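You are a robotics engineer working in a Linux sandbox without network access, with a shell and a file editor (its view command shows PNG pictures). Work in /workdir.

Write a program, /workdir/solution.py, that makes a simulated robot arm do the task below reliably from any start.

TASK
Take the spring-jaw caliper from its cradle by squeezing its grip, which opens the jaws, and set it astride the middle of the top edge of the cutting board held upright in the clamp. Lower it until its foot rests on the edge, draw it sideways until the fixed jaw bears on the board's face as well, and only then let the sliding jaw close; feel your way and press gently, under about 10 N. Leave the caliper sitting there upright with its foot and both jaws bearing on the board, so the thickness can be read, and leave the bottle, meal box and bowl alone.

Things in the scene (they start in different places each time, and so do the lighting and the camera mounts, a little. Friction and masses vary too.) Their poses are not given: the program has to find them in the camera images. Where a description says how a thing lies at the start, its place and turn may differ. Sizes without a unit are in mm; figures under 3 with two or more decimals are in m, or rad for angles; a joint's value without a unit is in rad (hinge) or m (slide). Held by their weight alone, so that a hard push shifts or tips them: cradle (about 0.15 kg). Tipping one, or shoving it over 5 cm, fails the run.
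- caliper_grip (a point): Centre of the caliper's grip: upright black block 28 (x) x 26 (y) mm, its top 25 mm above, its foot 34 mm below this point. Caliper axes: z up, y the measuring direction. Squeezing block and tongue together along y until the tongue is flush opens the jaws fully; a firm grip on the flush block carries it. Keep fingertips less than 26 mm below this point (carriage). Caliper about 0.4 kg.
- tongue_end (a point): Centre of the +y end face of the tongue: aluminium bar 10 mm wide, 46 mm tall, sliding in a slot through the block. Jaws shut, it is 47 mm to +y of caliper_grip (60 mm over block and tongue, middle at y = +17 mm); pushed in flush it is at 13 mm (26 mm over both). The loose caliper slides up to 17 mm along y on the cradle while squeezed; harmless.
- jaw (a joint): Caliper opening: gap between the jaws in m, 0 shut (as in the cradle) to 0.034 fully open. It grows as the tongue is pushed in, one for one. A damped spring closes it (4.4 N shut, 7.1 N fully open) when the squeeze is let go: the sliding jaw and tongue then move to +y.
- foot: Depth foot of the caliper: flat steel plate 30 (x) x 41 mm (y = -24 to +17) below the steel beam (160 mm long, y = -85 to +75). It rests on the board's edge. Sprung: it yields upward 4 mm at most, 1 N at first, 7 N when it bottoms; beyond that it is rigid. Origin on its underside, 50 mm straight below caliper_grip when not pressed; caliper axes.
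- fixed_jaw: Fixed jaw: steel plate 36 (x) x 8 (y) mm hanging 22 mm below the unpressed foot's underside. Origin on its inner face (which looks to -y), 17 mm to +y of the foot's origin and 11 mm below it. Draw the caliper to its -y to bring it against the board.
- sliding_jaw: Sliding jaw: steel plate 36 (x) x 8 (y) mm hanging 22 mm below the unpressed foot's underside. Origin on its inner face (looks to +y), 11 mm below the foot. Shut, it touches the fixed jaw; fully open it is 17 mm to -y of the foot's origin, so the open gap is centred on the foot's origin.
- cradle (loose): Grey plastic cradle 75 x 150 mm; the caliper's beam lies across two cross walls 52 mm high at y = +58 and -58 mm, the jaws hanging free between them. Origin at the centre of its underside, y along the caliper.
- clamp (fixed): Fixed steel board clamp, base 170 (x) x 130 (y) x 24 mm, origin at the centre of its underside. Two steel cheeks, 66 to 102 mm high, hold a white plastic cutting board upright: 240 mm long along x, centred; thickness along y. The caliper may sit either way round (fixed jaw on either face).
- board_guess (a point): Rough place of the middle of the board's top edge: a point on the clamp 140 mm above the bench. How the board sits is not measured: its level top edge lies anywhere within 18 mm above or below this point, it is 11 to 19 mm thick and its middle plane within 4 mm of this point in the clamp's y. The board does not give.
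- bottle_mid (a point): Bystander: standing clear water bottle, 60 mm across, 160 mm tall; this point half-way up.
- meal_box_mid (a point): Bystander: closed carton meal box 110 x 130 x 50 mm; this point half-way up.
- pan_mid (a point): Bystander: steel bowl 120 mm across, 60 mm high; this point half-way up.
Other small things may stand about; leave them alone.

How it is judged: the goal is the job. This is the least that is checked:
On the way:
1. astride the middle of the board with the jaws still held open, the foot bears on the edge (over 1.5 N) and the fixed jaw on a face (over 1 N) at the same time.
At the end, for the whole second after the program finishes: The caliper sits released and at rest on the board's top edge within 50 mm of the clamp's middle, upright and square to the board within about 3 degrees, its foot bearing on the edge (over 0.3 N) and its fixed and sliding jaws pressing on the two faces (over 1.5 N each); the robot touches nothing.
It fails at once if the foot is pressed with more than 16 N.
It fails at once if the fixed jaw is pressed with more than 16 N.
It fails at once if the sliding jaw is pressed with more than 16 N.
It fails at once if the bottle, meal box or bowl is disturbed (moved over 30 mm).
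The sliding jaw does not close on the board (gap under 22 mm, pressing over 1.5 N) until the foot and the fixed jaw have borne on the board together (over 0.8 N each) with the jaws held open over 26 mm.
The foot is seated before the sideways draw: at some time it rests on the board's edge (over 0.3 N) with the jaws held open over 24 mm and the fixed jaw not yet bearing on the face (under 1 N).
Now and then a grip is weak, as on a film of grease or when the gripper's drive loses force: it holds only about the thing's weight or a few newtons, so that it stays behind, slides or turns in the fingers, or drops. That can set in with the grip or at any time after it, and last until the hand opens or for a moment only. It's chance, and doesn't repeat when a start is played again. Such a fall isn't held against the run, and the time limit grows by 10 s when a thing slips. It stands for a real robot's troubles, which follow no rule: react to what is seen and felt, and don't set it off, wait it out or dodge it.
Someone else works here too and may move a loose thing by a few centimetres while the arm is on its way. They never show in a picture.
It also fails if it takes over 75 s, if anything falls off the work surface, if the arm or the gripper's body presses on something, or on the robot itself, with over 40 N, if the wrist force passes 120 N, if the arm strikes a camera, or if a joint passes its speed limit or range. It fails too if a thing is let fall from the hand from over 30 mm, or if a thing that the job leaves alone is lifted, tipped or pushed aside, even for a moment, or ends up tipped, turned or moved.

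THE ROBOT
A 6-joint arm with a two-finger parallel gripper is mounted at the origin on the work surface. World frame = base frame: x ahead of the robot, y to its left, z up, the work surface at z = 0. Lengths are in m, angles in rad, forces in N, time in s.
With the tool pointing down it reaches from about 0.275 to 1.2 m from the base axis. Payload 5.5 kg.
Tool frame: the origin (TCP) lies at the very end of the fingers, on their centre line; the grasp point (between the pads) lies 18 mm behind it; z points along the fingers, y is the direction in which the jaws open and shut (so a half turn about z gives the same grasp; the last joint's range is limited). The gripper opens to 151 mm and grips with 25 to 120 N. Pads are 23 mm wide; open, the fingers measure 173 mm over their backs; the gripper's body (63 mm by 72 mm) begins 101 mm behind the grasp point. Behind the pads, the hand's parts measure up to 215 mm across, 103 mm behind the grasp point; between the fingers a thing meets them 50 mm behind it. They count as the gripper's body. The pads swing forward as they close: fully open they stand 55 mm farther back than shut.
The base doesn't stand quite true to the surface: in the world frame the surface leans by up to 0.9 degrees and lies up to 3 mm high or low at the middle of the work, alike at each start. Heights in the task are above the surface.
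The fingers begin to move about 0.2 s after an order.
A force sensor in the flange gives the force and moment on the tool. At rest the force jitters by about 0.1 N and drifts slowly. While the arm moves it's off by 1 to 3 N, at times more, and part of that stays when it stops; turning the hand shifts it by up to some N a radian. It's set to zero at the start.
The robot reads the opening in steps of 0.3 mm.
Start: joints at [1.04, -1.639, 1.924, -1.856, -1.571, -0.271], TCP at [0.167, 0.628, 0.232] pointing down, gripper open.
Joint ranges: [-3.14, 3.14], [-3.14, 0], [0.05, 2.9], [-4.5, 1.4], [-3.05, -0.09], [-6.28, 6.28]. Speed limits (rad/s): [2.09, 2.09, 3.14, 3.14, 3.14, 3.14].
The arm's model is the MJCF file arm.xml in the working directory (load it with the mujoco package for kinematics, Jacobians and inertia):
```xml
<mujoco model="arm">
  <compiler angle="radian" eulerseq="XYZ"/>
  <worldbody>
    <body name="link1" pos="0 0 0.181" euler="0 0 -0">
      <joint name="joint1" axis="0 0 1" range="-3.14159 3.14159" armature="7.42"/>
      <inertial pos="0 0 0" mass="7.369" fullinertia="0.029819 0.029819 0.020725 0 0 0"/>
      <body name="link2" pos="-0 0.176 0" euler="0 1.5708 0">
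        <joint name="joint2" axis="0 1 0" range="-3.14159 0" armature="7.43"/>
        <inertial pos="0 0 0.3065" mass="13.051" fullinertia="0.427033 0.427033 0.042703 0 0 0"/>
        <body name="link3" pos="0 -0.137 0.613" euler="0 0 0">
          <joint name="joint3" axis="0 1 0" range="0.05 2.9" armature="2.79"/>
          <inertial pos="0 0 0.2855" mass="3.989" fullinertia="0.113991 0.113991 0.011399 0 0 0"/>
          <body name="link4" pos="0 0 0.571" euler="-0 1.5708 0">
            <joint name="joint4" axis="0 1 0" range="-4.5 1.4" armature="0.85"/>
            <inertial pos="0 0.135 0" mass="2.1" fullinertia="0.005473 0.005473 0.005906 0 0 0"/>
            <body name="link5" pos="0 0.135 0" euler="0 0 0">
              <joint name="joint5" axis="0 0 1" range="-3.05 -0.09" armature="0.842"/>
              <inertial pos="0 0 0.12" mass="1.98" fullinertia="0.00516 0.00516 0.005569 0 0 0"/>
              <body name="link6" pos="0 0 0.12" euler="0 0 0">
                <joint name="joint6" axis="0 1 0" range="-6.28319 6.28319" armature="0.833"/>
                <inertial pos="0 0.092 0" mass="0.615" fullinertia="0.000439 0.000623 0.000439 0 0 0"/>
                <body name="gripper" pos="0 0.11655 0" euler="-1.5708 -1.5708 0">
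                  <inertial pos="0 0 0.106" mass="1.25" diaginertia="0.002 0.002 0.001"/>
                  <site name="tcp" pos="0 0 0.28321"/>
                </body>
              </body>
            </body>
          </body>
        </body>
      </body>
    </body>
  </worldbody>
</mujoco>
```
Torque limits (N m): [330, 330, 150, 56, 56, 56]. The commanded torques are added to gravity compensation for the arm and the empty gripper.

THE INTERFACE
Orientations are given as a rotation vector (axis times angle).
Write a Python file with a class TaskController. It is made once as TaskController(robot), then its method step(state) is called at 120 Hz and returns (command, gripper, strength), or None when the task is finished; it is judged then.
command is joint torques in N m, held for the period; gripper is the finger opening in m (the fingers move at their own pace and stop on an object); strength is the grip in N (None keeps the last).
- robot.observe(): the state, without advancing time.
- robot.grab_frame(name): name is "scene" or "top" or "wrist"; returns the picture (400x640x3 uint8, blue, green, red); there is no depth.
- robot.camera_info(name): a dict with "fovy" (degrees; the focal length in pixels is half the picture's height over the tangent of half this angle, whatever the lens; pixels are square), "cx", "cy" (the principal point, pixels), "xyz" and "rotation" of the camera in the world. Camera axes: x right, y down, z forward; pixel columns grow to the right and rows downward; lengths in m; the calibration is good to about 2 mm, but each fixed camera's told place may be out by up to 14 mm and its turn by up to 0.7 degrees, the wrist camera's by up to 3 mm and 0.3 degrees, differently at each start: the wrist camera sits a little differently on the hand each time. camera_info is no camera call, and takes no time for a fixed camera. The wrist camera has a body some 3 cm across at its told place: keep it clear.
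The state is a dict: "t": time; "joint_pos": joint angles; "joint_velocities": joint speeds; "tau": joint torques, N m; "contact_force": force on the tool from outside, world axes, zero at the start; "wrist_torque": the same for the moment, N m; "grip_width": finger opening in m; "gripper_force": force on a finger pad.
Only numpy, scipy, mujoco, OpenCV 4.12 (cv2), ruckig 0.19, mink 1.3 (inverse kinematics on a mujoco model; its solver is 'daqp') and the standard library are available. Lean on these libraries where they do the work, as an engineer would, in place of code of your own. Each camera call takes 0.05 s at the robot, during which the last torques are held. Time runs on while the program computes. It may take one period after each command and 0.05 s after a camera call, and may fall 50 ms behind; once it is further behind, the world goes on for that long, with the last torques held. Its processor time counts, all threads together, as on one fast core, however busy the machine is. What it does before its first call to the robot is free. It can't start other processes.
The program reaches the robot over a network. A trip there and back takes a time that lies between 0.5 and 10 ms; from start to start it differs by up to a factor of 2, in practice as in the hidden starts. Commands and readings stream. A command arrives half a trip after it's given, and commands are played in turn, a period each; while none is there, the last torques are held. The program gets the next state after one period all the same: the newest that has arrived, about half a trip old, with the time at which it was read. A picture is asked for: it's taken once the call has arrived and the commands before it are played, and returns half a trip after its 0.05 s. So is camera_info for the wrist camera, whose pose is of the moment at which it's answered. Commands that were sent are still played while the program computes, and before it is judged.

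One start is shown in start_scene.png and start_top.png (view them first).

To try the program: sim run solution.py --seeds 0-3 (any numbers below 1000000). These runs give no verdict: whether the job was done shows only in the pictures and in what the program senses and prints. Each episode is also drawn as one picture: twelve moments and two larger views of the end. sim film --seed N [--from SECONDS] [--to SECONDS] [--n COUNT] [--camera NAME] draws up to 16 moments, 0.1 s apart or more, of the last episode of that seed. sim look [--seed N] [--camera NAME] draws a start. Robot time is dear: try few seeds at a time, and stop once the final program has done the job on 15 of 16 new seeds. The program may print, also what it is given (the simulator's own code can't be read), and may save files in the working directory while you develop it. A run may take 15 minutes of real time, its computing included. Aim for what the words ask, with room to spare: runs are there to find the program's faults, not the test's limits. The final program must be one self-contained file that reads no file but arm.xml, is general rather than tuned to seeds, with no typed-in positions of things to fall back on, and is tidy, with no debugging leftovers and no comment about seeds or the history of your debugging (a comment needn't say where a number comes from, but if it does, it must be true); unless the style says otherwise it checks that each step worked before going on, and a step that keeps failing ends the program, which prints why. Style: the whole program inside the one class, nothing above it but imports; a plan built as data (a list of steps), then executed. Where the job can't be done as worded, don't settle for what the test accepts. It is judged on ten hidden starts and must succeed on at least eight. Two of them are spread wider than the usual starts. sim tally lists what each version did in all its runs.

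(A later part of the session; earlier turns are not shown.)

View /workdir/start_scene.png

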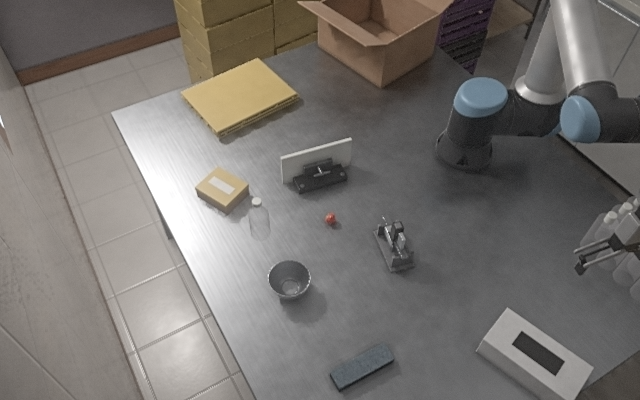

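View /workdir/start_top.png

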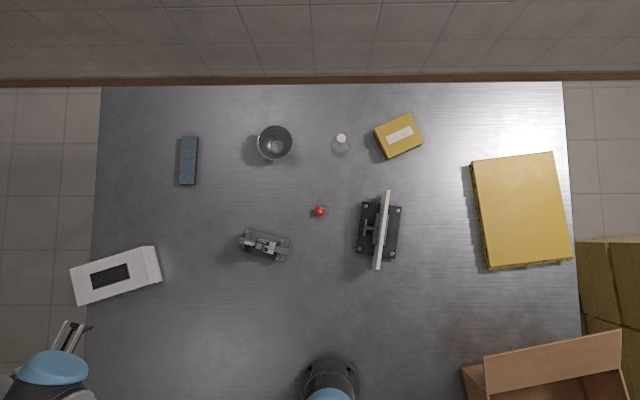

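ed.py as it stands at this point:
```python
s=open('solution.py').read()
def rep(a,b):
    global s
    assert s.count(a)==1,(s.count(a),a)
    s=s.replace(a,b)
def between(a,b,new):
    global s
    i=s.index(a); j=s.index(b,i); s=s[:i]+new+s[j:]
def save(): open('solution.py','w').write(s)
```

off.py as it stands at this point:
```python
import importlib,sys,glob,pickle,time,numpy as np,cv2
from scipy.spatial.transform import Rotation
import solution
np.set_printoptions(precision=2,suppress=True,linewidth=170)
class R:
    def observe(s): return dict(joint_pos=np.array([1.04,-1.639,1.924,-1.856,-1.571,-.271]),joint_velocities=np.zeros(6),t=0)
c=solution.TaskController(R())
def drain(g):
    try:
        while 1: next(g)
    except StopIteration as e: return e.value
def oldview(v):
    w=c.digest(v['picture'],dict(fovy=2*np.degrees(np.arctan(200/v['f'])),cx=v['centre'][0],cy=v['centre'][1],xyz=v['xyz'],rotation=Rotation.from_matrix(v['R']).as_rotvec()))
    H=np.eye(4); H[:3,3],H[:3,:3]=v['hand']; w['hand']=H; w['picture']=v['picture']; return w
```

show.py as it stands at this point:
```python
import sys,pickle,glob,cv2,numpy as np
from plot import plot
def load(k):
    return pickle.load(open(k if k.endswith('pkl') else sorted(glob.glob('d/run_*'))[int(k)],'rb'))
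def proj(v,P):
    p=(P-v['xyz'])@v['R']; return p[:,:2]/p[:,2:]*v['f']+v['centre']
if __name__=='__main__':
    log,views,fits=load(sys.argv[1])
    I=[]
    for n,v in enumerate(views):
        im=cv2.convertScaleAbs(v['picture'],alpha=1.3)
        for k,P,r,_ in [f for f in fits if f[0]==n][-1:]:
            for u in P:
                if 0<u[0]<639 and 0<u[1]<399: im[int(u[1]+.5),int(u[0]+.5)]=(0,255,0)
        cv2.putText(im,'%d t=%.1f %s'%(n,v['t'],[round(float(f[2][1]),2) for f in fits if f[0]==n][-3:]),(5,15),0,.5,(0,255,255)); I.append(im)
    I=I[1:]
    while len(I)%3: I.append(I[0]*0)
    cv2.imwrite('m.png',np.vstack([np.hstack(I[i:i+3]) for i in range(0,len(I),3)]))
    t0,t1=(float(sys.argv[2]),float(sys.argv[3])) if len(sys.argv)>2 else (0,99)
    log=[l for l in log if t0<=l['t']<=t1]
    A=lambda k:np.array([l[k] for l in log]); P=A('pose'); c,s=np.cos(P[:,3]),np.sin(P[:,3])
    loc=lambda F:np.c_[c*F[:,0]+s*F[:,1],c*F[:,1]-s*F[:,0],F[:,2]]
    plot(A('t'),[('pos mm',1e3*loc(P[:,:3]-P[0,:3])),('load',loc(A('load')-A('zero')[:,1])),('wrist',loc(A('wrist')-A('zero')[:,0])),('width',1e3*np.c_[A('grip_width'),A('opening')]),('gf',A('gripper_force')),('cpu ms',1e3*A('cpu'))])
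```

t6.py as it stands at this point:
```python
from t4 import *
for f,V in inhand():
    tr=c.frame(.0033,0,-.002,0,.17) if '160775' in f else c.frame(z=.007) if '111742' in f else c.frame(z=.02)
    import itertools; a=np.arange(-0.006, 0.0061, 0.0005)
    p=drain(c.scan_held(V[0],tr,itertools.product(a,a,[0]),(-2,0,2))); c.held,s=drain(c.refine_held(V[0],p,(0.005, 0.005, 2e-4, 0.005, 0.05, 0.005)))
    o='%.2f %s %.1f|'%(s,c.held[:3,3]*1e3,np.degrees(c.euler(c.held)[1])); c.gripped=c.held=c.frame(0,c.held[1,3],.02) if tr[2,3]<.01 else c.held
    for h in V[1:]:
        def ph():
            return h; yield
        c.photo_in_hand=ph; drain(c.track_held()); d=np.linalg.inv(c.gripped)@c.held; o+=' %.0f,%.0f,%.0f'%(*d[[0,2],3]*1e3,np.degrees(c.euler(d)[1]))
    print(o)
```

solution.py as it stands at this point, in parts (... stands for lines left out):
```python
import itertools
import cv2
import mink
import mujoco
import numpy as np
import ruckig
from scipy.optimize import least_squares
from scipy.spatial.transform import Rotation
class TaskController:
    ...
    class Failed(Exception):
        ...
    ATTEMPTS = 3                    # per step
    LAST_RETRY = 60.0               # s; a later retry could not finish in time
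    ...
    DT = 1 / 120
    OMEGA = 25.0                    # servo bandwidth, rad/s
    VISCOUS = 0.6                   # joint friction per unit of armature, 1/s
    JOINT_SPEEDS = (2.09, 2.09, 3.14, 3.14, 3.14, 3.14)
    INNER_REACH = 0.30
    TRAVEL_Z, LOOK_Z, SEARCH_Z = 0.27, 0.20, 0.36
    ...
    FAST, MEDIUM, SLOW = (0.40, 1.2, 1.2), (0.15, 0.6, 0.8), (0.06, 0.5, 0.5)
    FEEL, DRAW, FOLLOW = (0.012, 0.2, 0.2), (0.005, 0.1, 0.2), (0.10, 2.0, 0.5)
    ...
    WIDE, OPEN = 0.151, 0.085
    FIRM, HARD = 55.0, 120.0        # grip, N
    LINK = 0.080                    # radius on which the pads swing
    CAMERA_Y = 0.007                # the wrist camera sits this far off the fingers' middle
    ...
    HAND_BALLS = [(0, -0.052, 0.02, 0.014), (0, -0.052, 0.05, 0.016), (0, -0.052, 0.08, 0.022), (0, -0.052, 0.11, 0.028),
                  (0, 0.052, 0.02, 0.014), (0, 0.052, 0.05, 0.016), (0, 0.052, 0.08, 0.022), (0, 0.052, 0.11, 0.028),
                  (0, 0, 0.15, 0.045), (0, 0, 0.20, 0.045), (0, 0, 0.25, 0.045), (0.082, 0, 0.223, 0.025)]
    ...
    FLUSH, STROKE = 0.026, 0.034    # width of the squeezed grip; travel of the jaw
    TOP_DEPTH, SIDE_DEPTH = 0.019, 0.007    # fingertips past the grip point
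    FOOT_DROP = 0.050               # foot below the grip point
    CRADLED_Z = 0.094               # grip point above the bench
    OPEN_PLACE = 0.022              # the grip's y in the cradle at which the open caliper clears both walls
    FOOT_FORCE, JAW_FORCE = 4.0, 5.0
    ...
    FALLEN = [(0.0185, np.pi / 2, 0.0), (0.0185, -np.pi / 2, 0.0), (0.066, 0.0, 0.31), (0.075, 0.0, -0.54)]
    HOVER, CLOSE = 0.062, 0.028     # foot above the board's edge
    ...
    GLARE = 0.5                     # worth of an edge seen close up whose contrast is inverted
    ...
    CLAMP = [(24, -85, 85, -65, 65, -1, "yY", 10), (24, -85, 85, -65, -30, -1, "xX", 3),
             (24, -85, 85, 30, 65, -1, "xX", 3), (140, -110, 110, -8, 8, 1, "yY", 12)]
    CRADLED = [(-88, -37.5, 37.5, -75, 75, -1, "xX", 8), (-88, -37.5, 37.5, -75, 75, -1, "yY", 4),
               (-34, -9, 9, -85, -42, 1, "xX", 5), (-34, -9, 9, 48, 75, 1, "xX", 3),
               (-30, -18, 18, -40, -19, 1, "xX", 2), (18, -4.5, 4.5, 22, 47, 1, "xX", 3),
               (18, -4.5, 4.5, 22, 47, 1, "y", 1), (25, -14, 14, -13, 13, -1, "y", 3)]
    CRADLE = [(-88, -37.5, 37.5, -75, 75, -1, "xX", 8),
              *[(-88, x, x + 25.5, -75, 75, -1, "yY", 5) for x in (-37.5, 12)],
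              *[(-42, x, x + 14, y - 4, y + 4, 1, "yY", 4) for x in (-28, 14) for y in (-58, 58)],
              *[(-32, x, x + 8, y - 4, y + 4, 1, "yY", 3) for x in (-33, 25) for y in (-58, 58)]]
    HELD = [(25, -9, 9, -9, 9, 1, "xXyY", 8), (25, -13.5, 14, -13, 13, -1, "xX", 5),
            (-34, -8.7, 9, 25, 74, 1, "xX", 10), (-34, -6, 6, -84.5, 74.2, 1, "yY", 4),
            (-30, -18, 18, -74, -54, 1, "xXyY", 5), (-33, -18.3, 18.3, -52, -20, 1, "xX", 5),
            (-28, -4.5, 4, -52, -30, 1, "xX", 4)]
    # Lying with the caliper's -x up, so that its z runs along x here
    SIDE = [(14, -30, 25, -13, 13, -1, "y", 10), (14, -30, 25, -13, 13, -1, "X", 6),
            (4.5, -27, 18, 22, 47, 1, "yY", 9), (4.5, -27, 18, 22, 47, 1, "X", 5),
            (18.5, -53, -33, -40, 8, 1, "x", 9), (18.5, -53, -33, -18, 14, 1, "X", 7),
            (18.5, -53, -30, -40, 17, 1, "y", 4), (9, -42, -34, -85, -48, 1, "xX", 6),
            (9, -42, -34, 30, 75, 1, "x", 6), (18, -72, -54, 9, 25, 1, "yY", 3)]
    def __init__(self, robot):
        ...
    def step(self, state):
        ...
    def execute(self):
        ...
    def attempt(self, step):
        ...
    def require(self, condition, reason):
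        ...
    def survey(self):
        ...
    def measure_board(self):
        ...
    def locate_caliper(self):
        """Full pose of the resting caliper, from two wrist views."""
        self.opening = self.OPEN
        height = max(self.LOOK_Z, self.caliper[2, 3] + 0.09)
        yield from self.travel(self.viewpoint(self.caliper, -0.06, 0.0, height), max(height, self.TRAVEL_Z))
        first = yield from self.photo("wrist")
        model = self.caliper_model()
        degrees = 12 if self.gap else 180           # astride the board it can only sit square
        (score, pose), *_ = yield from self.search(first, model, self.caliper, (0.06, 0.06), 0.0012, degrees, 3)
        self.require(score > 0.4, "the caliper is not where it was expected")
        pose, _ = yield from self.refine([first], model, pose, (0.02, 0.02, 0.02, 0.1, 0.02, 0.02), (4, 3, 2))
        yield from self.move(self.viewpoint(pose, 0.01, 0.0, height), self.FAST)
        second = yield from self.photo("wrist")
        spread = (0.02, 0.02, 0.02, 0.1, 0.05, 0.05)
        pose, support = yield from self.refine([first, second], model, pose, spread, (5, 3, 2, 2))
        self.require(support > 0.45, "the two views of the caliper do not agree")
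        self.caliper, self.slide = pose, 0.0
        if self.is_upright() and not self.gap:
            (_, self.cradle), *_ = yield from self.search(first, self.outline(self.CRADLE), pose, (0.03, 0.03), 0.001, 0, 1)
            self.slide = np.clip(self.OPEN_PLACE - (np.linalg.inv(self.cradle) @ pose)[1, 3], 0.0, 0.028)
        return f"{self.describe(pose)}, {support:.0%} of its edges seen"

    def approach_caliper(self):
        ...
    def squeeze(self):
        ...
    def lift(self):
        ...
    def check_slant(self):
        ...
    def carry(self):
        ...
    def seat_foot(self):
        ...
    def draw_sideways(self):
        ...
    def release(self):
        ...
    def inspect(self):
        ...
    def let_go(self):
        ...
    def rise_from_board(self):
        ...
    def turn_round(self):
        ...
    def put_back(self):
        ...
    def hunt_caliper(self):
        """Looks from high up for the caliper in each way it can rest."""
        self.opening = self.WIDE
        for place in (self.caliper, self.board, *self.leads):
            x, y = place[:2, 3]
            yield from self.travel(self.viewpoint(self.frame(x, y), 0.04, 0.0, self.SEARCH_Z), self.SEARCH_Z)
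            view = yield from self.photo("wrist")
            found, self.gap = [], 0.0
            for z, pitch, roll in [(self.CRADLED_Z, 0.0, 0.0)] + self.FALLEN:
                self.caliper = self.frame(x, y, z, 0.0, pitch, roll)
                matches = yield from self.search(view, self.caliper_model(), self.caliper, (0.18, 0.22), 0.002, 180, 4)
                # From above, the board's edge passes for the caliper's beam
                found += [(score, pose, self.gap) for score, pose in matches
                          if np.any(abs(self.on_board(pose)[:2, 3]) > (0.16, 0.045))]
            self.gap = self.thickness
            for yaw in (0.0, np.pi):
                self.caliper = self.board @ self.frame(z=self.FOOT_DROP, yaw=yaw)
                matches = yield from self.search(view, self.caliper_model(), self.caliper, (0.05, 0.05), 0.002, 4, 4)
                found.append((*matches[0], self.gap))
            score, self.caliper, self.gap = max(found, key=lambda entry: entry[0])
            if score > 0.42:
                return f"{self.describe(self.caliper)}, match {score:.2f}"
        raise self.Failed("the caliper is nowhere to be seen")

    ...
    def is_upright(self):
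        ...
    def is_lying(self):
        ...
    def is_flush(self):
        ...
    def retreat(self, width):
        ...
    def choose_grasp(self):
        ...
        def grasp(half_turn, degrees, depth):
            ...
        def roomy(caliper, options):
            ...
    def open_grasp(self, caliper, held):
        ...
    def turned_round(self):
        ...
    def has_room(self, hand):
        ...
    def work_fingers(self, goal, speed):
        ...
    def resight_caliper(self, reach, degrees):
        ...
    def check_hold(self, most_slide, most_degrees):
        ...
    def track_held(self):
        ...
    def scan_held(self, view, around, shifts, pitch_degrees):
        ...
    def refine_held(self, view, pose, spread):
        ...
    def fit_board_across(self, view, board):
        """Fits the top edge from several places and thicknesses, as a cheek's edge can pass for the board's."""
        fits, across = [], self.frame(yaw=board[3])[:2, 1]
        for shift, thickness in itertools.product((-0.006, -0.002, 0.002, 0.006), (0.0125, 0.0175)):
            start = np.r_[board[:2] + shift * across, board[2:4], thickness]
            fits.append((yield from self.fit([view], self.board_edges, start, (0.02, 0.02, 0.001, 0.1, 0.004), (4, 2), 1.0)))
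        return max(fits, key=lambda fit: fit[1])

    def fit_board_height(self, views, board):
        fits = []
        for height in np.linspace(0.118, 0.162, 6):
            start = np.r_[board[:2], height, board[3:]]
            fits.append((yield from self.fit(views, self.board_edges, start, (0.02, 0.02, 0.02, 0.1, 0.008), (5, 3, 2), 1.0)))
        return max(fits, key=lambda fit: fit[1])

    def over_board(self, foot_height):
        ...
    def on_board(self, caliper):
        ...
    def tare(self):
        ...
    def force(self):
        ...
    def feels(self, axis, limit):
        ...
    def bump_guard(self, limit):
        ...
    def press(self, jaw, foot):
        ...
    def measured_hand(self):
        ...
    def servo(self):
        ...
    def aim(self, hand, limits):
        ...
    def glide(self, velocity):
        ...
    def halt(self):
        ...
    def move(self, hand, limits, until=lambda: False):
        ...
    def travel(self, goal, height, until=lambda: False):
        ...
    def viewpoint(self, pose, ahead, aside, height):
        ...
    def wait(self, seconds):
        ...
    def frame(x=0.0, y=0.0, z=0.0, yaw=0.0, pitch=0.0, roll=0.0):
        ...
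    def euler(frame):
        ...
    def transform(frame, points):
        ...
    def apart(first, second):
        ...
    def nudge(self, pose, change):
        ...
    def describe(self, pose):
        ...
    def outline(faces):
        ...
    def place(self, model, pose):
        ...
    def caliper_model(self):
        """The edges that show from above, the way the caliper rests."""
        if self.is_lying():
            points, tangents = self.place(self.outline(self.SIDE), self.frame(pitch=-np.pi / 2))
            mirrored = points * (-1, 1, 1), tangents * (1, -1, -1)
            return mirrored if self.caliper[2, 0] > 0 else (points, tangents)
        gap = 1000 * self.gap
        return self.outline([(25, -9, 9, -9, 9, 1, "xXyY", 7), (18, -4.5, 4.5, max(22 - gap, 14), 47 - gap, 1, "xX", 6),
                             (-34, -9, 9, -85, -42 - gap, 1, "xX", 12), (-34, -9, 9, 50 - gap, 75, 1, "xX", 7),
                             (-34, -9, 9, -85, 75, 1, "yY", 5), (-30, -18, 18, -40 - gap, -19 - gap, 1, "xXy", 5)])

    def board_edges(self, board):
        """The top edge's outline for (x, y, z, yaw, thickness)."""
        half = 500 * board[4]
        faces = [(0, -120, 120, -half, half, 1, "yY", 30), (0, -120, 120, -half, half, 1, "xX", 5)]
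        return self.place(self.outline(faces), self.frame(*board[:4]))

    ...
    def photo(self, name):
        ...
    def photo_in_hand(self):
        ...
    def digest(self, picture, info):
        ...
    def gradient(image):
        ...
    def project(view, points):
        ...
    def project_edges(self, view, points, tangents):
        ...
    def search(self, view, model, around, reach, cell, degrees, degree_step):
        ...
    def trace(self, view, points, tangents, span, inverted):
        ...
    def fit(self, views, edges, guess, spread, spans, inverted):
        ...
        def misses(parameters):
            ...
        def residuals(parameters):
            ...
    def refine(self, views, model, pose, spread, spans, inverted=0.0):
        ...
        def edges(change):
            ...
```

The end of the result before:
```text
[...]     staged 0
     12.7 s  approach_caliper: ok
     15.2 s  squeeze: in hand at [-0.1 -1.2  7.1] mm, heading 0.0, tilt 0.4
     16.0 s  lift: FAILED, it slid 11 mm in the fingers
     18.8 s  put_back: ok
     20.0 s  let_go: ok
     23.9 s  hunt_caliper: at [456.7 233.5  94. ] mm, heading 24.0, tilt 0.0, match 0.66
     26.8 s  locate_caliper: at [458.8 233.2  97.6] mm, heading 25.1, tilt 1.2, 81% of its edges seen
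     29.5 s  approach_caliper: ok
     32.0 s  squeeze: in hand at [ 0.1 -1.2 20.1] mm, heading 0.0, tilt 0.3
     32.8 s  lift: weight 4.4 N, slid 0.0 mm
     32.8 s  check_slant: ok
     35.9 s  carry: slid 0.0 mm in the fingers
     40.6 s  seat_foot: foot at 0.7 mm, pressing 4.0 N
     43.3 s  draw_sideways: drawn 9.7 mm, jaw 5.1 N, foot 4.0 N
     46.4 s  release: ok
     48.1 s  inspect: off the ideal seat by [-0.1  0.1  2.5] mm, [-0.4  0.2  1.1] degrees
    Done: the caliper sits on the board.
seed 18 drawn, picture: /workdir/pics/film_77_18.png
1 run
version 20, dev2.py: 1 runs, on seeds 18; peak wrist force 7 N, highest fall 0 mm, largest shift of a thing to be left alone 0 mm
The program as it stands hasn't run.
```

```bash
cd /workdir; python - <<'E'
from ed import *
rep('''            fits.append((yield from self.fit(views, self.board_edges, start, (0.02, 0.02, 0.02, 0.1, 0.008), (5, 3, 2), 1.0)))''','''            fits.append((yield from self.fit(views, self.board_edges, start, spread, (5, 3, 2), 1.0)))''')
rep('''views, board):
        fits = []
''','''views, board):
        fits, spread = [], (0.02, 0.02, 0.02, 0.1, 0.008)
''')
save()
E
sim tally | tail -3 | head -1; sim run solution.py --seeds 300-307 > f4.txt; grep -e ^seed.*ran -e stopped -e peaks -e FAIL -e inspect -e Done -e Giving -e draw_ -e hunt -e 'slid [1-9]' -e Error f4.txt; sim tally | tail -1
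```

```text
version 19, dev.py: 2 runs, on seeds 16-17; peak wrist force 7 N, highest fall 0 mm, largest shift of a thing to be left alone 0 mm
seed 300: ran (31.67 s)
  peaks (forces smoothed over 0.04 s; joint_speed as a share of its limit): {'wrist_N': 7.35, 'joint_speed': 0.55}
     25.6 s  draw_sideways: drawn 9.1 mm, jaw 5.1 N, foot 3.9 N
     30.4 s  inspect: off the ideal seat by [-0.4 -0.2  0.7] mm, [0.1 0.1 0.1] degrees
    Done: the caliper sits on the board.
seed 301: ran (32.38 s, 0.05 s of it while the program computed)
  peaks (forces smoothed over 0.04 s; joint_speed as a share of its limit): {'wrist_N': 7.28, 'joint_speed': 0.58}
     26.2 s  draw_sideways: drawn 11.7 mm, jaw 5.0 N, foot 3.9 N
     31.1 s  inspect: off the ideal seat by [-0.7 -0.1  1.3] mm, [-0.  -0.   1.4] degrees
    Done: the caliper sits on the board.
seed 302: ran (61.94 s, 0.05 s of it while the program computed)
  peaks (forces smoothed over 0.04 s; joint_speed as a share of its limit): {'wrist_N': 10.9, 'joint_speed': 0.55}
     16.4 s  lift: FAILED, it slid 22 mm in the fingers
     23.4 s  hunt_caliper: at [431.3 295.7  94. ] mm, heading 40.0, tilt 0.0, match 0.57
     43.9 s  draw_sideways: drawn 12.3 mm, jaw 5.0 N, foot 4.2 N
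     48.0 s  inspect: FAILED, the caliper is not where it was expected
     48.3 s  locate_caliper: FAILED, the caliper is not where it was expected
     60.6 s  hunt_caliper: FAILED, the caliper is nowhere to be seen
    Giving up: locate_caliper failed 1 time(s) and cannot be put right.
seed 303: ran (31.93 s)
  peaks (forces smoothed over 0.04 s; joint_speed as a share of its limit): {'wrist_N': 6.96, 'joint_speed': 0.51}
     25.7 s  draw_sideways: drawn 11.5 mm, jaw 5.1 N, foot 3.8 N
     30.6 s  inspect: off the ideal seat by [ 0.1 -0.5  1.7] mm, [0.1 0.3 0.2] degrees
    Done: the caliper sits on the board.
seed 304: ran (32.06 s)
  peaks (forces smoothed over 0.04 s; joint_speed as a share of its limit): {'wrist_N': 7.24, 'joint_speed': 0.59}
     25.6 s  draw_sideways: drawn 13.0 mm, jaw 5.1 N, foot 4.0 N
     30.8 s  inspect: off the ideal seat by [-0.1 -0.1  0.9] mm, [-0.   0.2  0.8] degrees
    Done: the caliper sits on the board.
seed 305: ran (33.86 s)
  peaks (forces smoothed over 0.04 s; joint_speed as a share of its limit): {'wrist_N': 7.13, 'joint_speed': 0.57}
     27.4 s  draw_sideways: drawn 13.6 mm, jaw 5.0 N, foot 4.1 N
     32.5 s  inspect: off the ideal seat by [-0.3 -0.3  1.2] mm, [0.2 0.2 0.1] degrees
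    Done: the caliper sits on the board.
seed 306: ran (32.97 s, 0.05 s of it while the program computed)
  peaks (forces smoothed over 0.04 s; joint_speed as a share of its limit): {'wrist_N': 7.24, 'joint_speed': 0.52}
     26.6 s  draw_sideways: drawn 13.3 mm, jaw 5.0 N, foot 3.8 N
     31.7 s  inspect: off the ideal seat by [ 0.2 -0.1  2.2] mm, [0.4 0.  0.6] degrees
    Done: the caliper sits on the board.
seed 307: ran (32.3 s)
  peaks (forces smoothed over 0.04 s; joint_speed as a share of its limit): {'wrist_N': 7.02, 'joint_speed': 0.5}
     25.9 s  draw_sideways: drawn 13.0 mm, jaw 5.1 N, foot 3.9 N
     31.0 s  inspect: off the ideal seat by [ 0.7 -0.1  1.6] mm, [ 0.3 -0.3  0.1] degrees
    Done: the caliper sits on the board.
version 21, solution.py as it stands: 8 runs, on seeds 300-307; peak wrist force 11 N, highest fall 0 mm, largest shift of a thing to be left alone 2 mm
```

```bash
cd /workdir; sed -n '/seed 302: ran/,/Giving/p' f4.txt; sim film --seed 302 --camera wrist --from 43.5 --to 48.2 --n 12; cp $(ls -t pics/film_*_302.png | head -1) m2.png; cp pics/$(ls -t pics | head -1) m.png
```

View /workdir/m.png

View /workdir/m2.png

```text
seed 302: ran (61.94 s, 0.05 s of it while the program computed)
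  peaks (forces smoothed over 0.04 s; joint_speed as a share of its limit): {'wrist_N': 10.9, 'joint_speed': 0.55}
  printed:
      0.6 s  survey: clamp at [ 427. -315.    0.] mm, heading 2.0, tilt 0.0, cradle at [451. 282.  94.] mm, heading 44.0, tilt 0.0
      6.8 s  measure_board: at [ 403.7 -316.9  151.5] mm, heading 2.9, tilt 0.0, 11.9 mm thick, 94% of its edges seen
     10.5 s  locate_caliper: at [433.3 293.8  97.1] mm, heading 41.5, tilt 1.4, 82% of its edges seen
     13.2 s  approach_caliper: ok
     15.7 s  squeeze: in hand at [ 0.8 -1.2 20.1] mm, heading -0.1, tilt 1.6
     16.4 s  lift: FAILED, it slid 22 mm in the fingers
     18.1 s  put_back: ok
     19.4 s  let_go: ok
     23.4 s  hunt_caliper: at [431.3 295.7  94. ] mm, heading 40.0, tilt 0.0, match 0.57
     26.5 s  locate_caliper: at [433.5 293.8  96.2] mm, heading 41.3, tilt 1.2, 82% of its edges seen
     29.1 s  approach_caliper: ok
     31.6 s  squeeze: in hand at [ 0.3 -1.2 20.1] mm, heading -0.1, tilt 0.1
     32.4 s  lift: weight 3.8 N, slid 0.0 mm
     32.4 s  check_slant: ok
     35.8 s  carry: slid 0.0 mm in the fingers
     40.6 s  seat_foot: foot at 0.0 mm, pressing 3.9 N
     43.9 s  draw_sideways: drawn 12.3 mm, jaw 5.0 N, foot 4.2 N
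     47.2 s  release: ok
     48.0 s  inspect: FAILED, the caliper is not where it was expected
     48.3 s  locate_caliper: FAILED, the caliper is not where it was expected
     60.6 s  hunt_caliper: FAILED, the caliper is nowhere to be seen
    Giving up: locate_caliper failed 1 time(s) and cannot be put right.
picture: /workdir/pics/part_1_302.png
```

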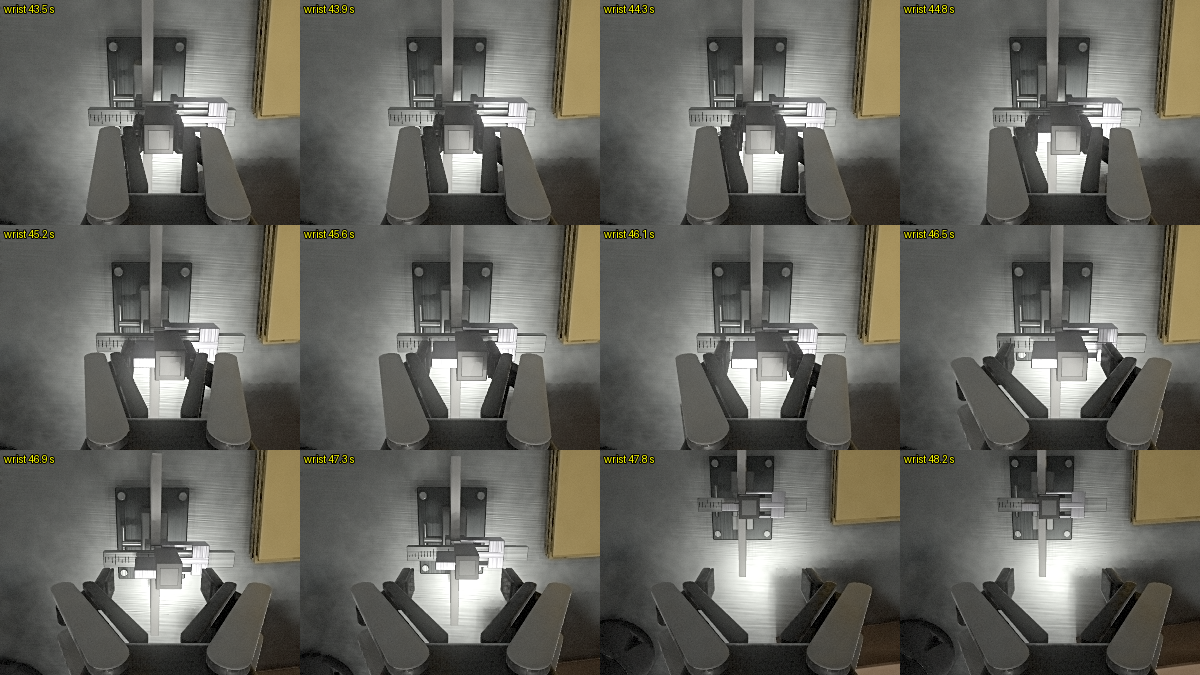

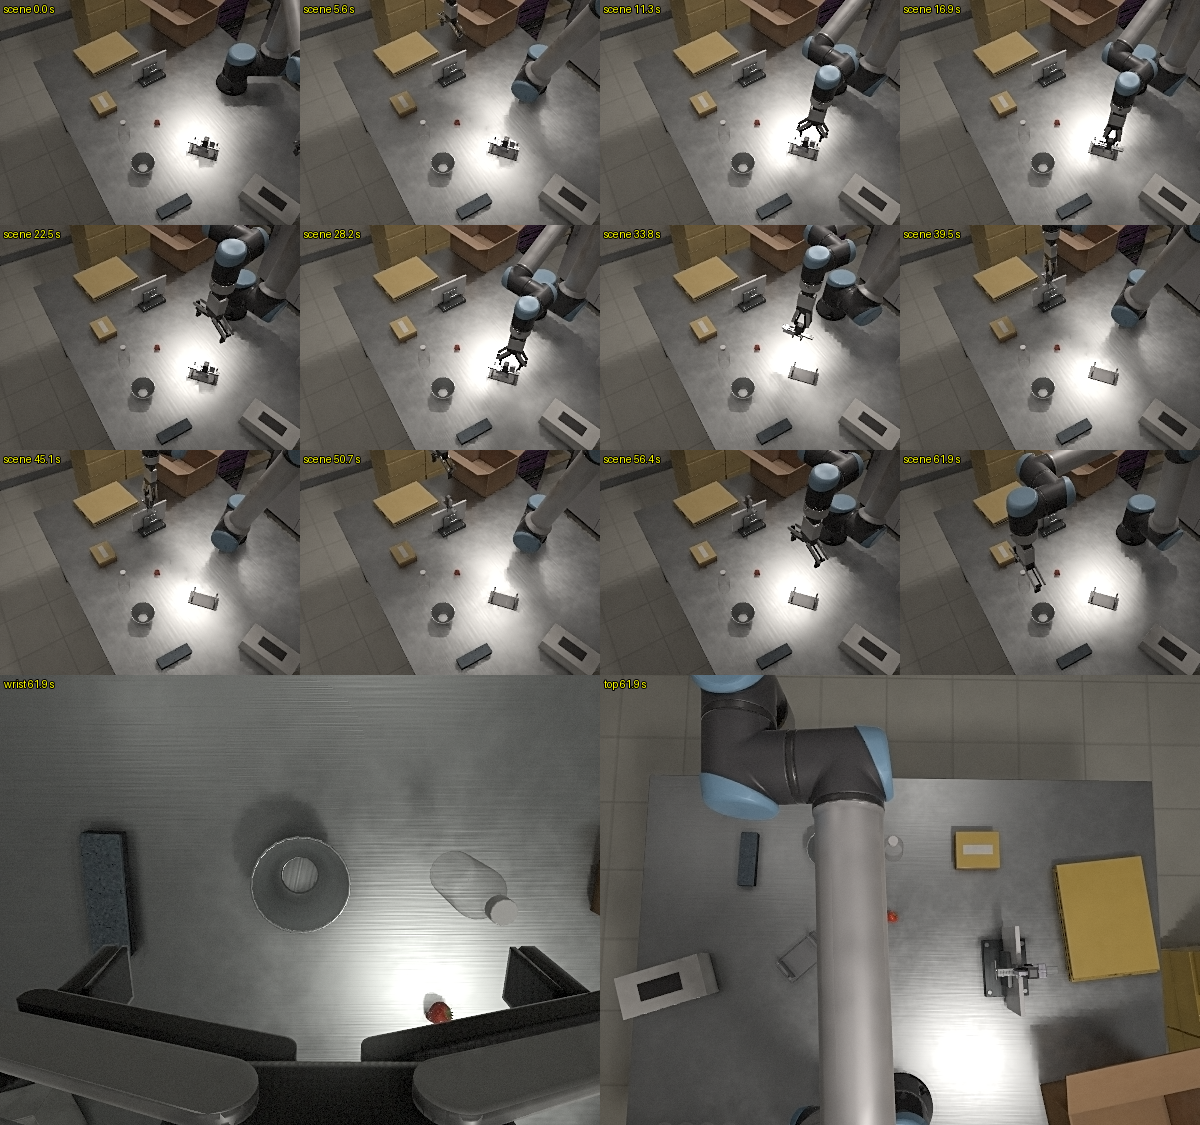

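```bash
cd /workdir; cat > ins.txt <<'E'

_B2=TaskController
class TaskController(_B2):
    def inspect(s):
        h=s.caliper[2,3]+.09
        for a in (-.06,.01):
            yield from s.move(s.viewpoint(s.caliper,a,0,h),s.FAST); yield from s.photo('wrist')
E
cat solution.py dev.txt ins.txt > dev.py; sim run dev.py --seeds 302 | grep -e run_ -e FAIL -e ran
cat > t10.py <<'E'
from off import *
pairs=[];seen=set()
for f in sorted(glob.glob('d/run_*'))[::-1]:
    log,views,fits=pickle.load(open(f,'rb'))
    if len(views)<8: continue
    D=lambda v:dict(c.digest(v['picture'],v['info']),hand=v['hand'],picture=v['picture'])
    if (f[-8:],0) not in seen:
        seen.add((f[-8:],0)); h=views[4]['hand']; pairs.append((f[-8:],'cradle',[D(v) for v in views[4:6]],c.frame(*(h@c.frame(.06))[:2,3],.094,c.euler(h)[0]),0))
    b=max([x for x in fits if x[0]==3],key=lambda x:x[2][1])[2][0]
    a,z=views[-2:]
    if (f[-8:],1) not in seen and abs(a['hand'][2,3]-b[2]-.14)<.01 and abs(z['hand'][2,3]-a['hand'][2,3])<.005 and c.apart(z['hand'],c.frame(*b[:2]))<.04 and abs(c.euler(z['hand'])[0]-b[3])<.1:
        seen.add((f[-8:],1)); pairs.append((f[-8:],'board',[D(a),D(z)],c.frame(*b[:2],b[2]+.049,b[3]),b[4]))
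def faces(gap,extra):
    gap*=1000
    return [(25, -9, 9, -9, 9, 1, "xXyY", 7), (18, -4.5, 4.5, max(22 - gap, 14), 47 - gap, 1, "xX", 6),(-34, -9, 9, -85, -42 - gap, 1, "xX", 12), (-34, -9, 9, 50 - gap, 75, 1, "xX", 7),(-34, -9, 9, -85, 75, 1, "yY", 5), (-30, -18, 18, -40 - gap, -19 - gap, 1, "xXy", 5)]+extra
for name,extra in(('now',[]),('+block',[(25,-14,14,-13,13,-1,'xX',6),(25,-14,14,-13,13,-1,'y',6),(25, -9, 9, -9, 9, 1, "xXyY", 4)])):
  print(name)
  for key,kind,V,T,gap in pairs:
    m=c.outline(faces(gap,extra)); o=[]
    (s,p),*_=drain(c.search(V[0],m,T,(.06,.06),.0012,12 if gap else 180,3))
    (sf,pf),*_=drain(c.search(V[0],m,T@c.frame(-.05,.16*(1 if T[1,3]>0 else -1)*-1),(.04,.04),.0012,180,6))
    for inv in (0,.5):
      for q in (p,pf):
        q,_=drain(c.refine(V[:1],m,q,(0.02,0.02,0.02,0.1,0.02,0.02),(4,3,2),inv)); q,su=drain(c.refine(V,m,q,(0.02,0.02,0.02,0.1,0.05,0.05),(5,3,2,2),inv)); o.append(su)
        if len(o)%2: o2=np.degrees(c.euler(np.linalg.inv(T)@q)); zz=q[2,3]-T[2,3]
    if s<.62 or o[0]<.7 or kind=='board': print(key,kind,'score %.2f/%.2f'%(s,sf),np.array(o),o2,'%.1f'%(zz*1e3))
E
python t10.py
```

```text
seed 302: ran (50.43 s, 0.28 s of it while the program computed)
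    d/run_1799223580555_5061.pkl
     16.4 s  lift: FAILED, it slid 22 mm in the fingers
now
5061.pkl board score 0.35/0.16 [0.81 0.16 0.83 0.17] [0.   0.33 0.98] -1.0
8416.pkl cradle score 0.61/0.13 [0.83 0.13 0.84 0.16] [ 1.1  -0.46  0.98] 3.2
8416.pkl board score 0.57/0.20 [0.8  0.17 0.86 0.17] [-0.35  0.23  1.01] 1.3
5742.pkl board score 0.42/0.20 [0.78 0.14 0.79 0.13] [ 0.15 -0.09  0.22] 0.7
9534.pkl board score 0.51/0.20 [0.83 0.16 0.82 0.17] [0.13 0.53 0.23] 0.7
1500.pkl board score 0.60/0.18 [0.9  0.14 0.89 0.16] [0.22 0.3  0.36] -0.1
2118.pkl board score 0.62/0.20 [0.87 0.12 0.88 0.14] [0.26 0.43 0.62] -0.2
0614.pkl cradle score 0.55/0.14 [0.88 0.09 0.9  0.14] [1.26 0.2  1.21] 3.3
0614.pkl board score 0.38/0.18 [0.53 0.12 0.52 0.13] [ 0.37  0.01 -0.78] 1.5
7276.pkl board score 0.55/0.23 [0.81 0.17 0.8  0.19] [0.33 0.57 0.11] 0.9
7767.pkl board score 0.57/0.22 [0.82 0.13 0.82 0.15] [-0.14  0.16  0.34] 0.2
3822.pkl board score 0.67/0.20 [0.9  0.17 0.91 0.17] [0.32 0.32 0.27] 0.9
0672.pkl board score 0.51/0.17 [0.82 0.16 0.83 0.16] [0.37 0.93 1.26] 0.2
0272.pkl board score 0.66/0.24 [0.89 0.17 0.93 0.18] [0.06 0.25 0.66] 1.0
7871.pkl board score 0.50/0.21 [0.78 0.14 0.81 0.15] [-0.16  0.26  0.62] -0.1
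9859.pkl board score 0.50/0.20 [0.89 0.17 0.9  0.18] [ 0.19  0.48 -0.14] 0.2
0933.pkl board score 0.51/0.17 [0.81 0.21 0.86 0.25] [0.28 0.34 1.25] 0.2
+block
5061.pkl board score 0.42/0.13 [0.81 0.07 0.8  0.07] [0.03 0.42 0.93] -1.5
8416.pkl board score 0.61/0.15 [0.78 0.14 0.83 0.16] [-0.33  0.25  1.01] 1.2
5742.pkl board score 0.49/0.15 [0.8  0.11 0.82 0.11] [ 0.14 -0.08  0.17] 0.4
9534.pkl board score 0.58/0.16 [0.82 0.19 0.82 0.17] [0.15 0.61 0.24] 0.6
1500.pkl board score 0.64/0.17 [0.89 0.18 0.89 0.16] [0.23 0.31 0.31] -0.1
2118.pkl board score 0.66/0.16 [0.89 0.1  0.88 0.15] [0.26 0.42 0.59] -0.2
0614.pkl cradle score 0.55/0.12 [0.84 0.07 0.87 0.09] [1.27 0.19 1.23] 3.5
0614.pkl board score 0.47/0.15 [0.62 0.14 0.6  0.15] [ 0.34  0.01 -0.73] 1.6
7276.pkl board score 0.60/0.20 [0.78 0.18 0.78 0.15] [0.32 0.53 0.1 ] 0.9
7767.pkl cradle score 0.61/0.11 [0.74 0.1  0.76 0.09] [-0.94 -0.33  1.  ] 1.8
7767.pkl board score 0.58/0.17 [0.84 0.13 0.84 0.15] [-0.15  0.16  0.27] -0.1
3822.pkl board score 0.69/0.15 [0.86 0.08 0.88 0.1 ] [0.32 0.32 0.26] 0.9
0672.pkl board score 0.55/0.14 [0.81 0.06 0.81 0.06] [-0.04  0.38  1.31] 0.7
0272.pkl board score 0.66/0.19 [0.88 0.15 0.92 0.15] [0.07 0.25 0.65] 0.8
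7871.pkl cradle score 0.59/0.21 [0.81 0.15 0.84 0.18] [0.2  0.82 1.04] -6.4
7871.pkl board score 0.56/0.17 [0.8  0.12 0.83 0.12] [-0.14  0.26  0.46] -0.0
9859.pkl board score 0.56/0.15 [0.87 0.08 0.88 0.11] [ 0.15  0.45 -0.18] 0.0
0933.pkl cradle score 0.60/0.11 [0.75 0.09 0.78 0.11] [0.24 0.16 1.05] -2.5
0933.pkl board score 0.57/0.14 [0.85 0.16 0.88 0.16] [0.3  0.33 1.23] 0.0
```

```bash
cd /workdir; python - <<'E'
from show import *
log,views,fits=load('d/run_1799223580555_5061.pkl')
out=[]
for n,v in enumerate(views):
  if .02<v['width']<.03:
    F=[f for f in fits if f[0]==n]; print(n,v['t'],[(round(f[2][1],2),f[2][0].round(4).tolist()) for f in F]); P=F[-1][1]; x,y=190,160
    c=cv2.resize(v['picture'][y:y+140,x:x+300],None,fx=3,fy=3,interpolation=cv2.INTER_CUBIC)
    for u in (P-(x,y)+.5)*3-.5: cv2.circle(c,(int(u[0]+.5),int(u[1]+.5)),1,(0,255,0),-1)
    out.append(c)
cv2.imwrite('m.png',np.vstack([np.hstack(out[i:i+2]) for i in (0,2,4)]))
print([round(l['gripper_force']) for l in log if 15.6<l['t']<16.4][::4])
E
```

View /workdir/m.png

```text
8 15.5917 [(np.float64(0.47), [0.0003, -0.0007, -0.0, -0.0021, -0.008, -0.0013])]
9 16.175 [(np.float64(0.62), [-0.0001, -0.0, 0.0006, 0.0015, 0.0033, -0.0003])]
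15 31.7 [(np.float64(0.55), [0.0001, 0.0001, -0.0, -0.0007, -0.0002, -0.001])]
16 32.2833 [(np.float64(0.52), [-0.0, 0.0, 0.0009, 0.0002, 0.0016, -0.0001]), (np.float64(0.53), [-0.0, 0.0, -0.0001, 0.0, 0.0019, -0.0001])]
17 35.6833 [(np.float64(0.63), [0.0001, 0.0, 0.0008, -0.0011, 0.0008, 0.0025]), (np.float64(0.63), [0.0001, 0.0, 0.0008, -0.0011, 0.0008, 0.0025])]
18 40.45 [(np.float64(0.66), [0.0, -0.0, 0.0004, -0.0006, -0.0009, 0.0016]), (np.float64(0.66), [0.0, -0.0, 0.0004, -0.0006, -0.0009, 0.0016])]
[25, 25, 25, 25, 25, 24, 25, 23, 21, 20, 20, 19, 20, 20, 22, 24, 25, 25, 25, 25, 25, 25, 25]
```

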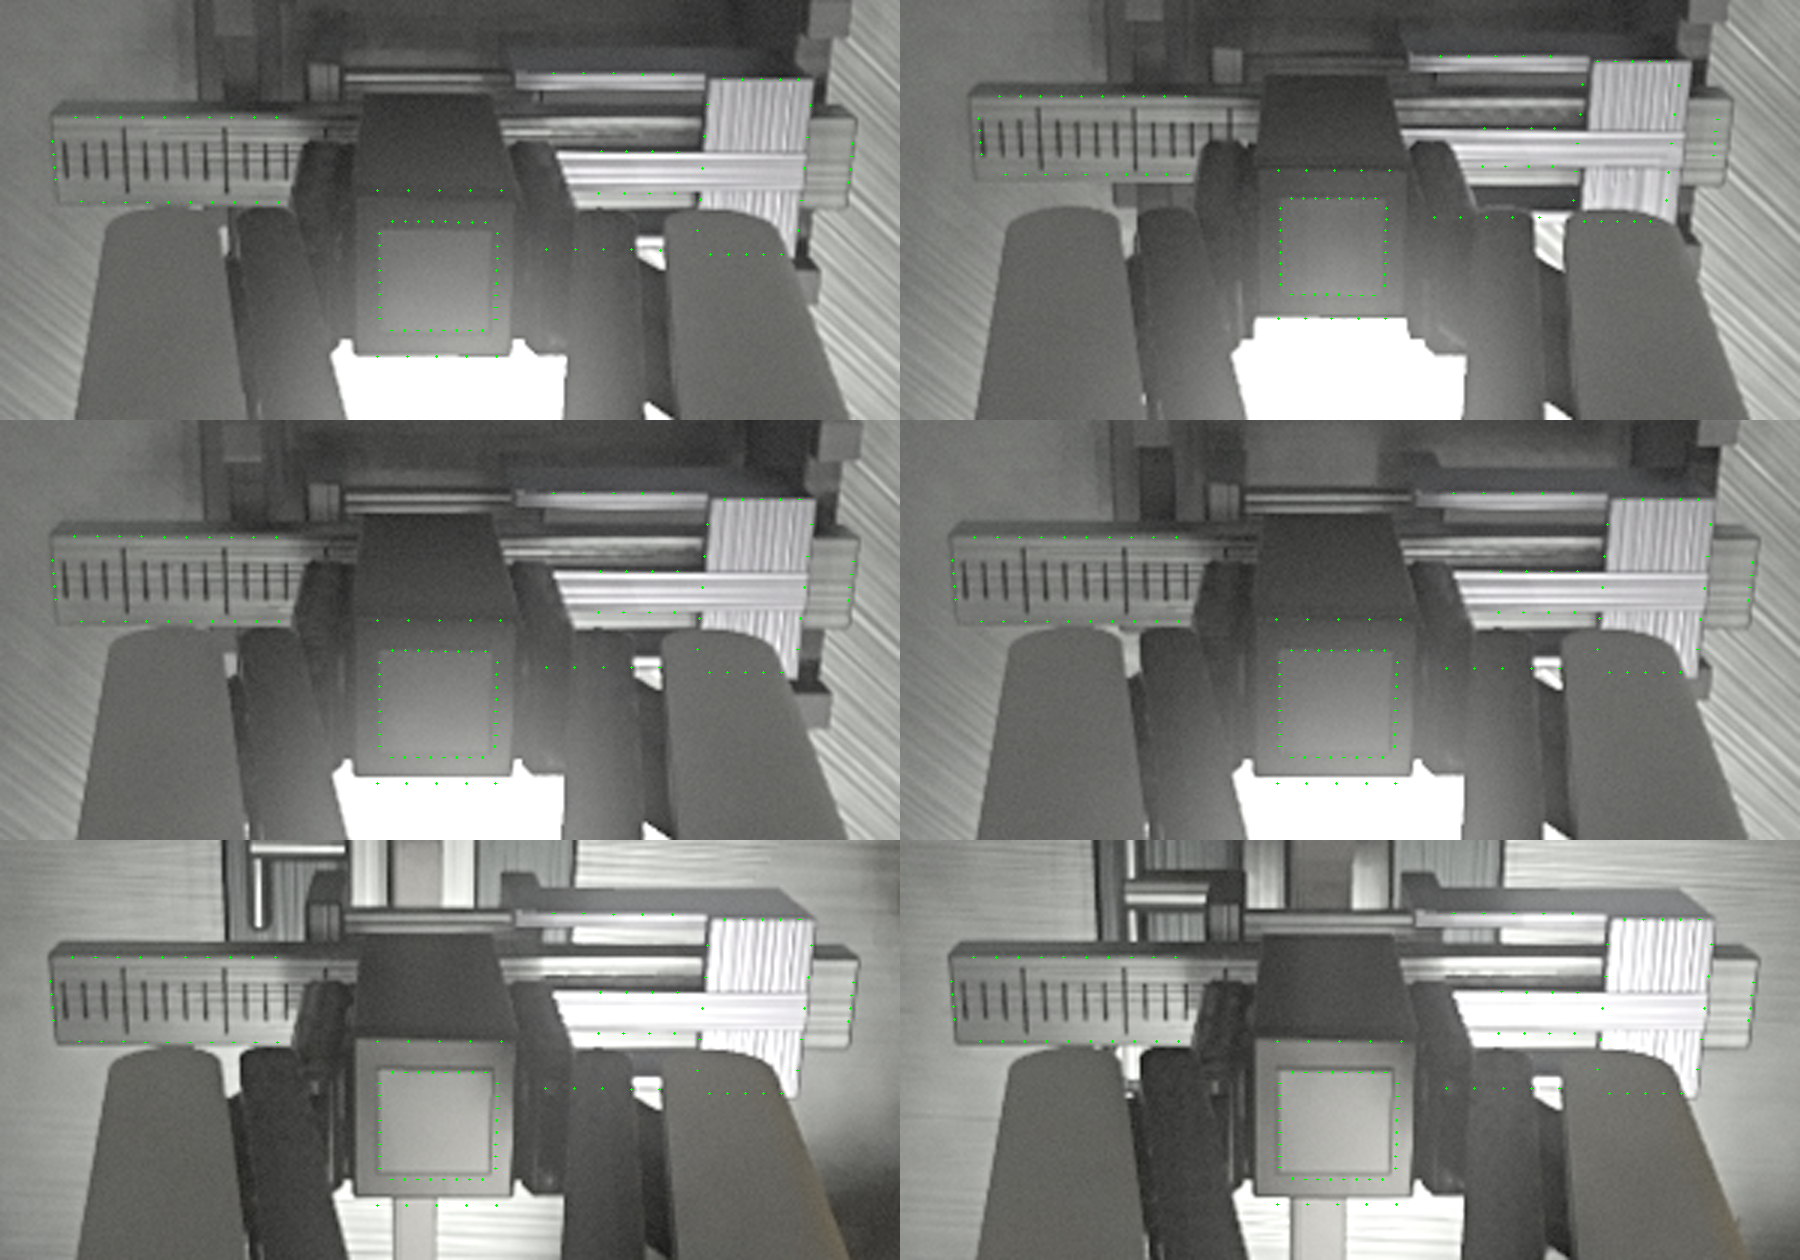

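```bash
cd /workdir; python - <<'E'
from ed import *
rep("(25, -13.5, 14, -13, 13, -1,","(25, -12.9, 14, -13, 13, -1,")
rep('''self.require(score > 0.4, "the caliper is not where''','''self.require(score > 0.28, "the caliper is not where''')
between("        return self.outline([(25, -9, 9","    def board_edges",'''        return self.outline([(25, -9, 9, -9, 9, 1, "xXyY", 11), (25, -14, 14, -13, 13, -1, "xXy", 6),
                             (18, -4.5, 4.5, max(22 - gap, 14), 47 - gap, 1, "xX", 6),
                             (-34, -9, 9, -85, -42 - gap, 1, "xX", 12), (-34, -9, 9, 50 - gap, 75, 1, "xX", 7),
                             (-34, -9, 9, -85, 75, 1, "yY", 5), (-30, -18, 18, -40 - gap, -19 - gap, 1, "xXy", 5)])

''')
rep("            if score > 0.42:","            if score > 0.4:")
rep("            x, y = place[:2, 3]\n",'            self.require(self.state["t"] < self.LAST_RETRY, "no time left to look for the caliper")\n            x, y = place[:2, 3]\n')
save()
E
python t6.py | awk '{print}' | tail -42; cat > t11.py <<'E'
# resight at hover and at the grasp, on saved views
from off import *
seen=set()
for f in sorted(glob.glob('d/run_*'))[::-1]:
    log,views,fits=pickle.load(open(f,'rb'))
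    if len(views)<9 or f[-8:] in seen: continue
    seen.add(f[-8:]); V=[c.digest(v['picture'],v['info']) for v in views[4:8]]; c.gap=0; h=views[4]['hand']; c.caliper=c.frame(*(h@c.frame(.06))[:2,3],.094); m=c.caliper_model()
    (s,p),*_=drain(c.search(V[0],m,c.caliper,(.06,.06),.0012,180,3)); p,_=drain(c.refine(V[:1],m,p,(0.02,0.02,0.02,0.1,0.02,0.02),(4,3,2))); c.caliper,s=drain(c.refine(V[:2],m,p,(0.02,0.02,0.02,0.1,0.05,0.05),(5,3,2,2))); o=[s]
    for v,a in zip(V[2:],((.05,21),(.03,6))):
        def ph(n):
            return v; yield
        c.photo=ph; o.append(1e3*drain(c.resight_caliper(*a))); o.append(drain(c.refine([v],m,c.caliper,(1e-4,)*6,(2,),.5))[1])
    print(f[-8:],np.array(o))
E
python t11.py
```

```text
0.68 [ 0.1  -0.35 19.99] -0.2| 0,0,0 0,0,0 0,0,0
0.77 [-0.02  1.13 19.97] -0.3| 0,0,0 0,0,0 0,0,0
0.73 [-0.11 -0.62 20.02] -0.1| 0,0,0 0,0,0 0,0,0
0.74 [-0.02  0.26 19.97] -0.5| 0,0,0 0,0,0 0,0,0
0.72 [ 0.12  0.31 19.99] -0.3| -0,0,0 -0,0,0 -0,0,0
0.69 [-0.07 -1.28 20.01] 0.1| 0,0,0 0,0,0 0,0,0
0.71 [ 0.16 -1.26 19.98] -0.2| 0,0,0 0,0,0 0,0,0
0.72 [ 0.01 -1.46 19.97] 0.0| 0,0,0 0,0,0 0,0,0
0.81 [ 0.07  1.59 19.99] -0.0| 0,0,0 0,0,0 0,0,0
0.68 [ 0.17 -0.23 20.  ] 0.3| -0,0,0 -0,0,0 -0,0,0
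0.66 [-0.06 -2.06 20.02] 0.1| 0,0,0 0,0,0 0,0,0
0.68 [ 0.24 -1.22 19.99] -0.1| 0,0,0 -0,-4,-0 -0,-4,-0
0.63 [ 0.12  2.32 20.01] -0.0| 0,0,0 0,0,0 0,0,0
0.67 [ 0.06 -1.64 20.  ] 0.2| 0,0,0 0,0,0 0,0,0
0.74 [ 0.21  0.02 20.01] -0.1| 0,0,0 0,0,0 0,0,0
0.74 [ 0.08 -0.12 19.99] 0.2| -0,-0,0 -0,-0,0 -0,-0,0
0.78 [ 0.08 -0.01  7.01] 0.2| 0,-13,0 0,0,-0 0,0,-0 0,0,-0 0,0,-0
0.81 [ 3.42 -1.1  -2.01] 9.9| 3,-22,10 0,-0,-1 0,-0,-1 0,-0,-1 0,-0,-1 0,-0,-1 0,-0,-1
0.69 [ 0.21  1.06 19.98] -0.1| 0,0,0 0,0,0 0,0,0 0,0,0 0,0,0
0.70 [ 0.47 -0.87 19.98] -0.8| 0,0,0 0,0,0 0,0,0 0,0,0 0,0,0
0.69 [ 0.23 -0.5  20.03] -0.1| 0,-0,0 0,-0,0 0,-0,0 0,-0,0 0,-0,0
0.76 [-0.02 -0.99 20.02] -0.0| 0,0,0 0,0,0 0,0,0 0,0,0 0,0,0
0.79 [ 0.04 -1.02 20.03] -0.2| -0,0,0
0.72 [ 0.   -1.12 20.  ] -0.0| 0,0,0
0.70 [ 0.    1.06 19.98] -0.1| -0,0,0
0.62 [ 0.15  0.3  20.01] 0.3| -0,-4,-0
0.66 [ 0.18  0.16 20.02] 0.3| 0,0,0 0,0,0 -0,4,-2 -0,4,-2 -0,4,-2
0.69 [ 0.2   0.14 20.  ] 0.1| 0,0,0
0.81 [ 0.2   1.63 20.03] 0.1| 0,-0,0
0.76 [ 0.04 -1.01 20.03] -0.1| 0,-0,0 0,5,1 0,5,1 0,5,1 0,5,1
0.76 [ 0.02 -1.01 20.02] -0.2| 0,0,0
0.71 [ 0.26  0.13 20.02] 0.2| -0,0,0 -0,0,0 -0,0,0 -0,0,0 -0,0,0
0.76 [ 0.02 -1.01 20.02] -0.2| 0,0,0
0.70 [ 0.22  0.15 19.99] 0.0| 0,-0,0
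0.64 [ 0.    1.01 19.98] -0.1| 0,0,0
0.76 [ 0.18 -0.17 20.02] 0.3| -0,0,0 -0,0,0 -0,0,0 -0,0,0 -0,0,0
0.69 [-0.16  0.95 19.98] 0.0| 0,0,0 0,0,0 0,0,0 0,0,0 0,0,0 0,0,0 0,0,0
0.76 [ 0.16 -0.18 20.  ] 0.4| -0,0,0 -0,0,0 -0,0,0
0.74 [ 0.13 -0.02 20.  ] 0.1| -0,0,0 -0,0,0 -0,0,0
0.48 [ 5.14  1.81 19.99] 3.2| 0,-0,0 -3,4,-2 -3,4,-2 -3,4,-2 -3,4,-2
0.55 [ 0.17 -1.13 19.98] 0.2| -0,-15,-0 -0,-0,-0 -0,-0,-0 -0,-0,-0 -0,-0,-0
5061.pkl [0.83 0.21 0.73 0.04 0.59]
8416.pkl [0.82 0.22 0.75 0.3  0.77]
5742.pkl [0.93 0.37 0.8  0.1  0.72]
9534.pkl [0.83 0.16 0.8  0.23 0.72]
1500.pkl [0.89 0.18 0.85 0.2  0.64]
2118.pkl [0.82 0.13 0.74 0.12 0.58]
0614.pkl [0.84 0.21 0.82 0.22 0.61]
7276.pkl [0.78 0.23 0.8  0.15 0.64]
3822.pkl [0.92 0.22 0.92 0.25 0.69]
7767.pkl [0.73 0.26 0.74 0.2  0.72]
0672.pkl [0.85 0.26 0.77 0.24 0.71]
1327.pkl [0.88 0.24 0.88 0.21 0.68]
0272.pkl [0.9  0.25 0.85 0.08 0.77]
7871.pkl [0.81 0.14 0.75 0.29 0.64]
9859.pkl [0.82 0.35 0.7  0.15 0.55]
0933.pkl [0.75 0.4  0.76 0.14 0.72]
```

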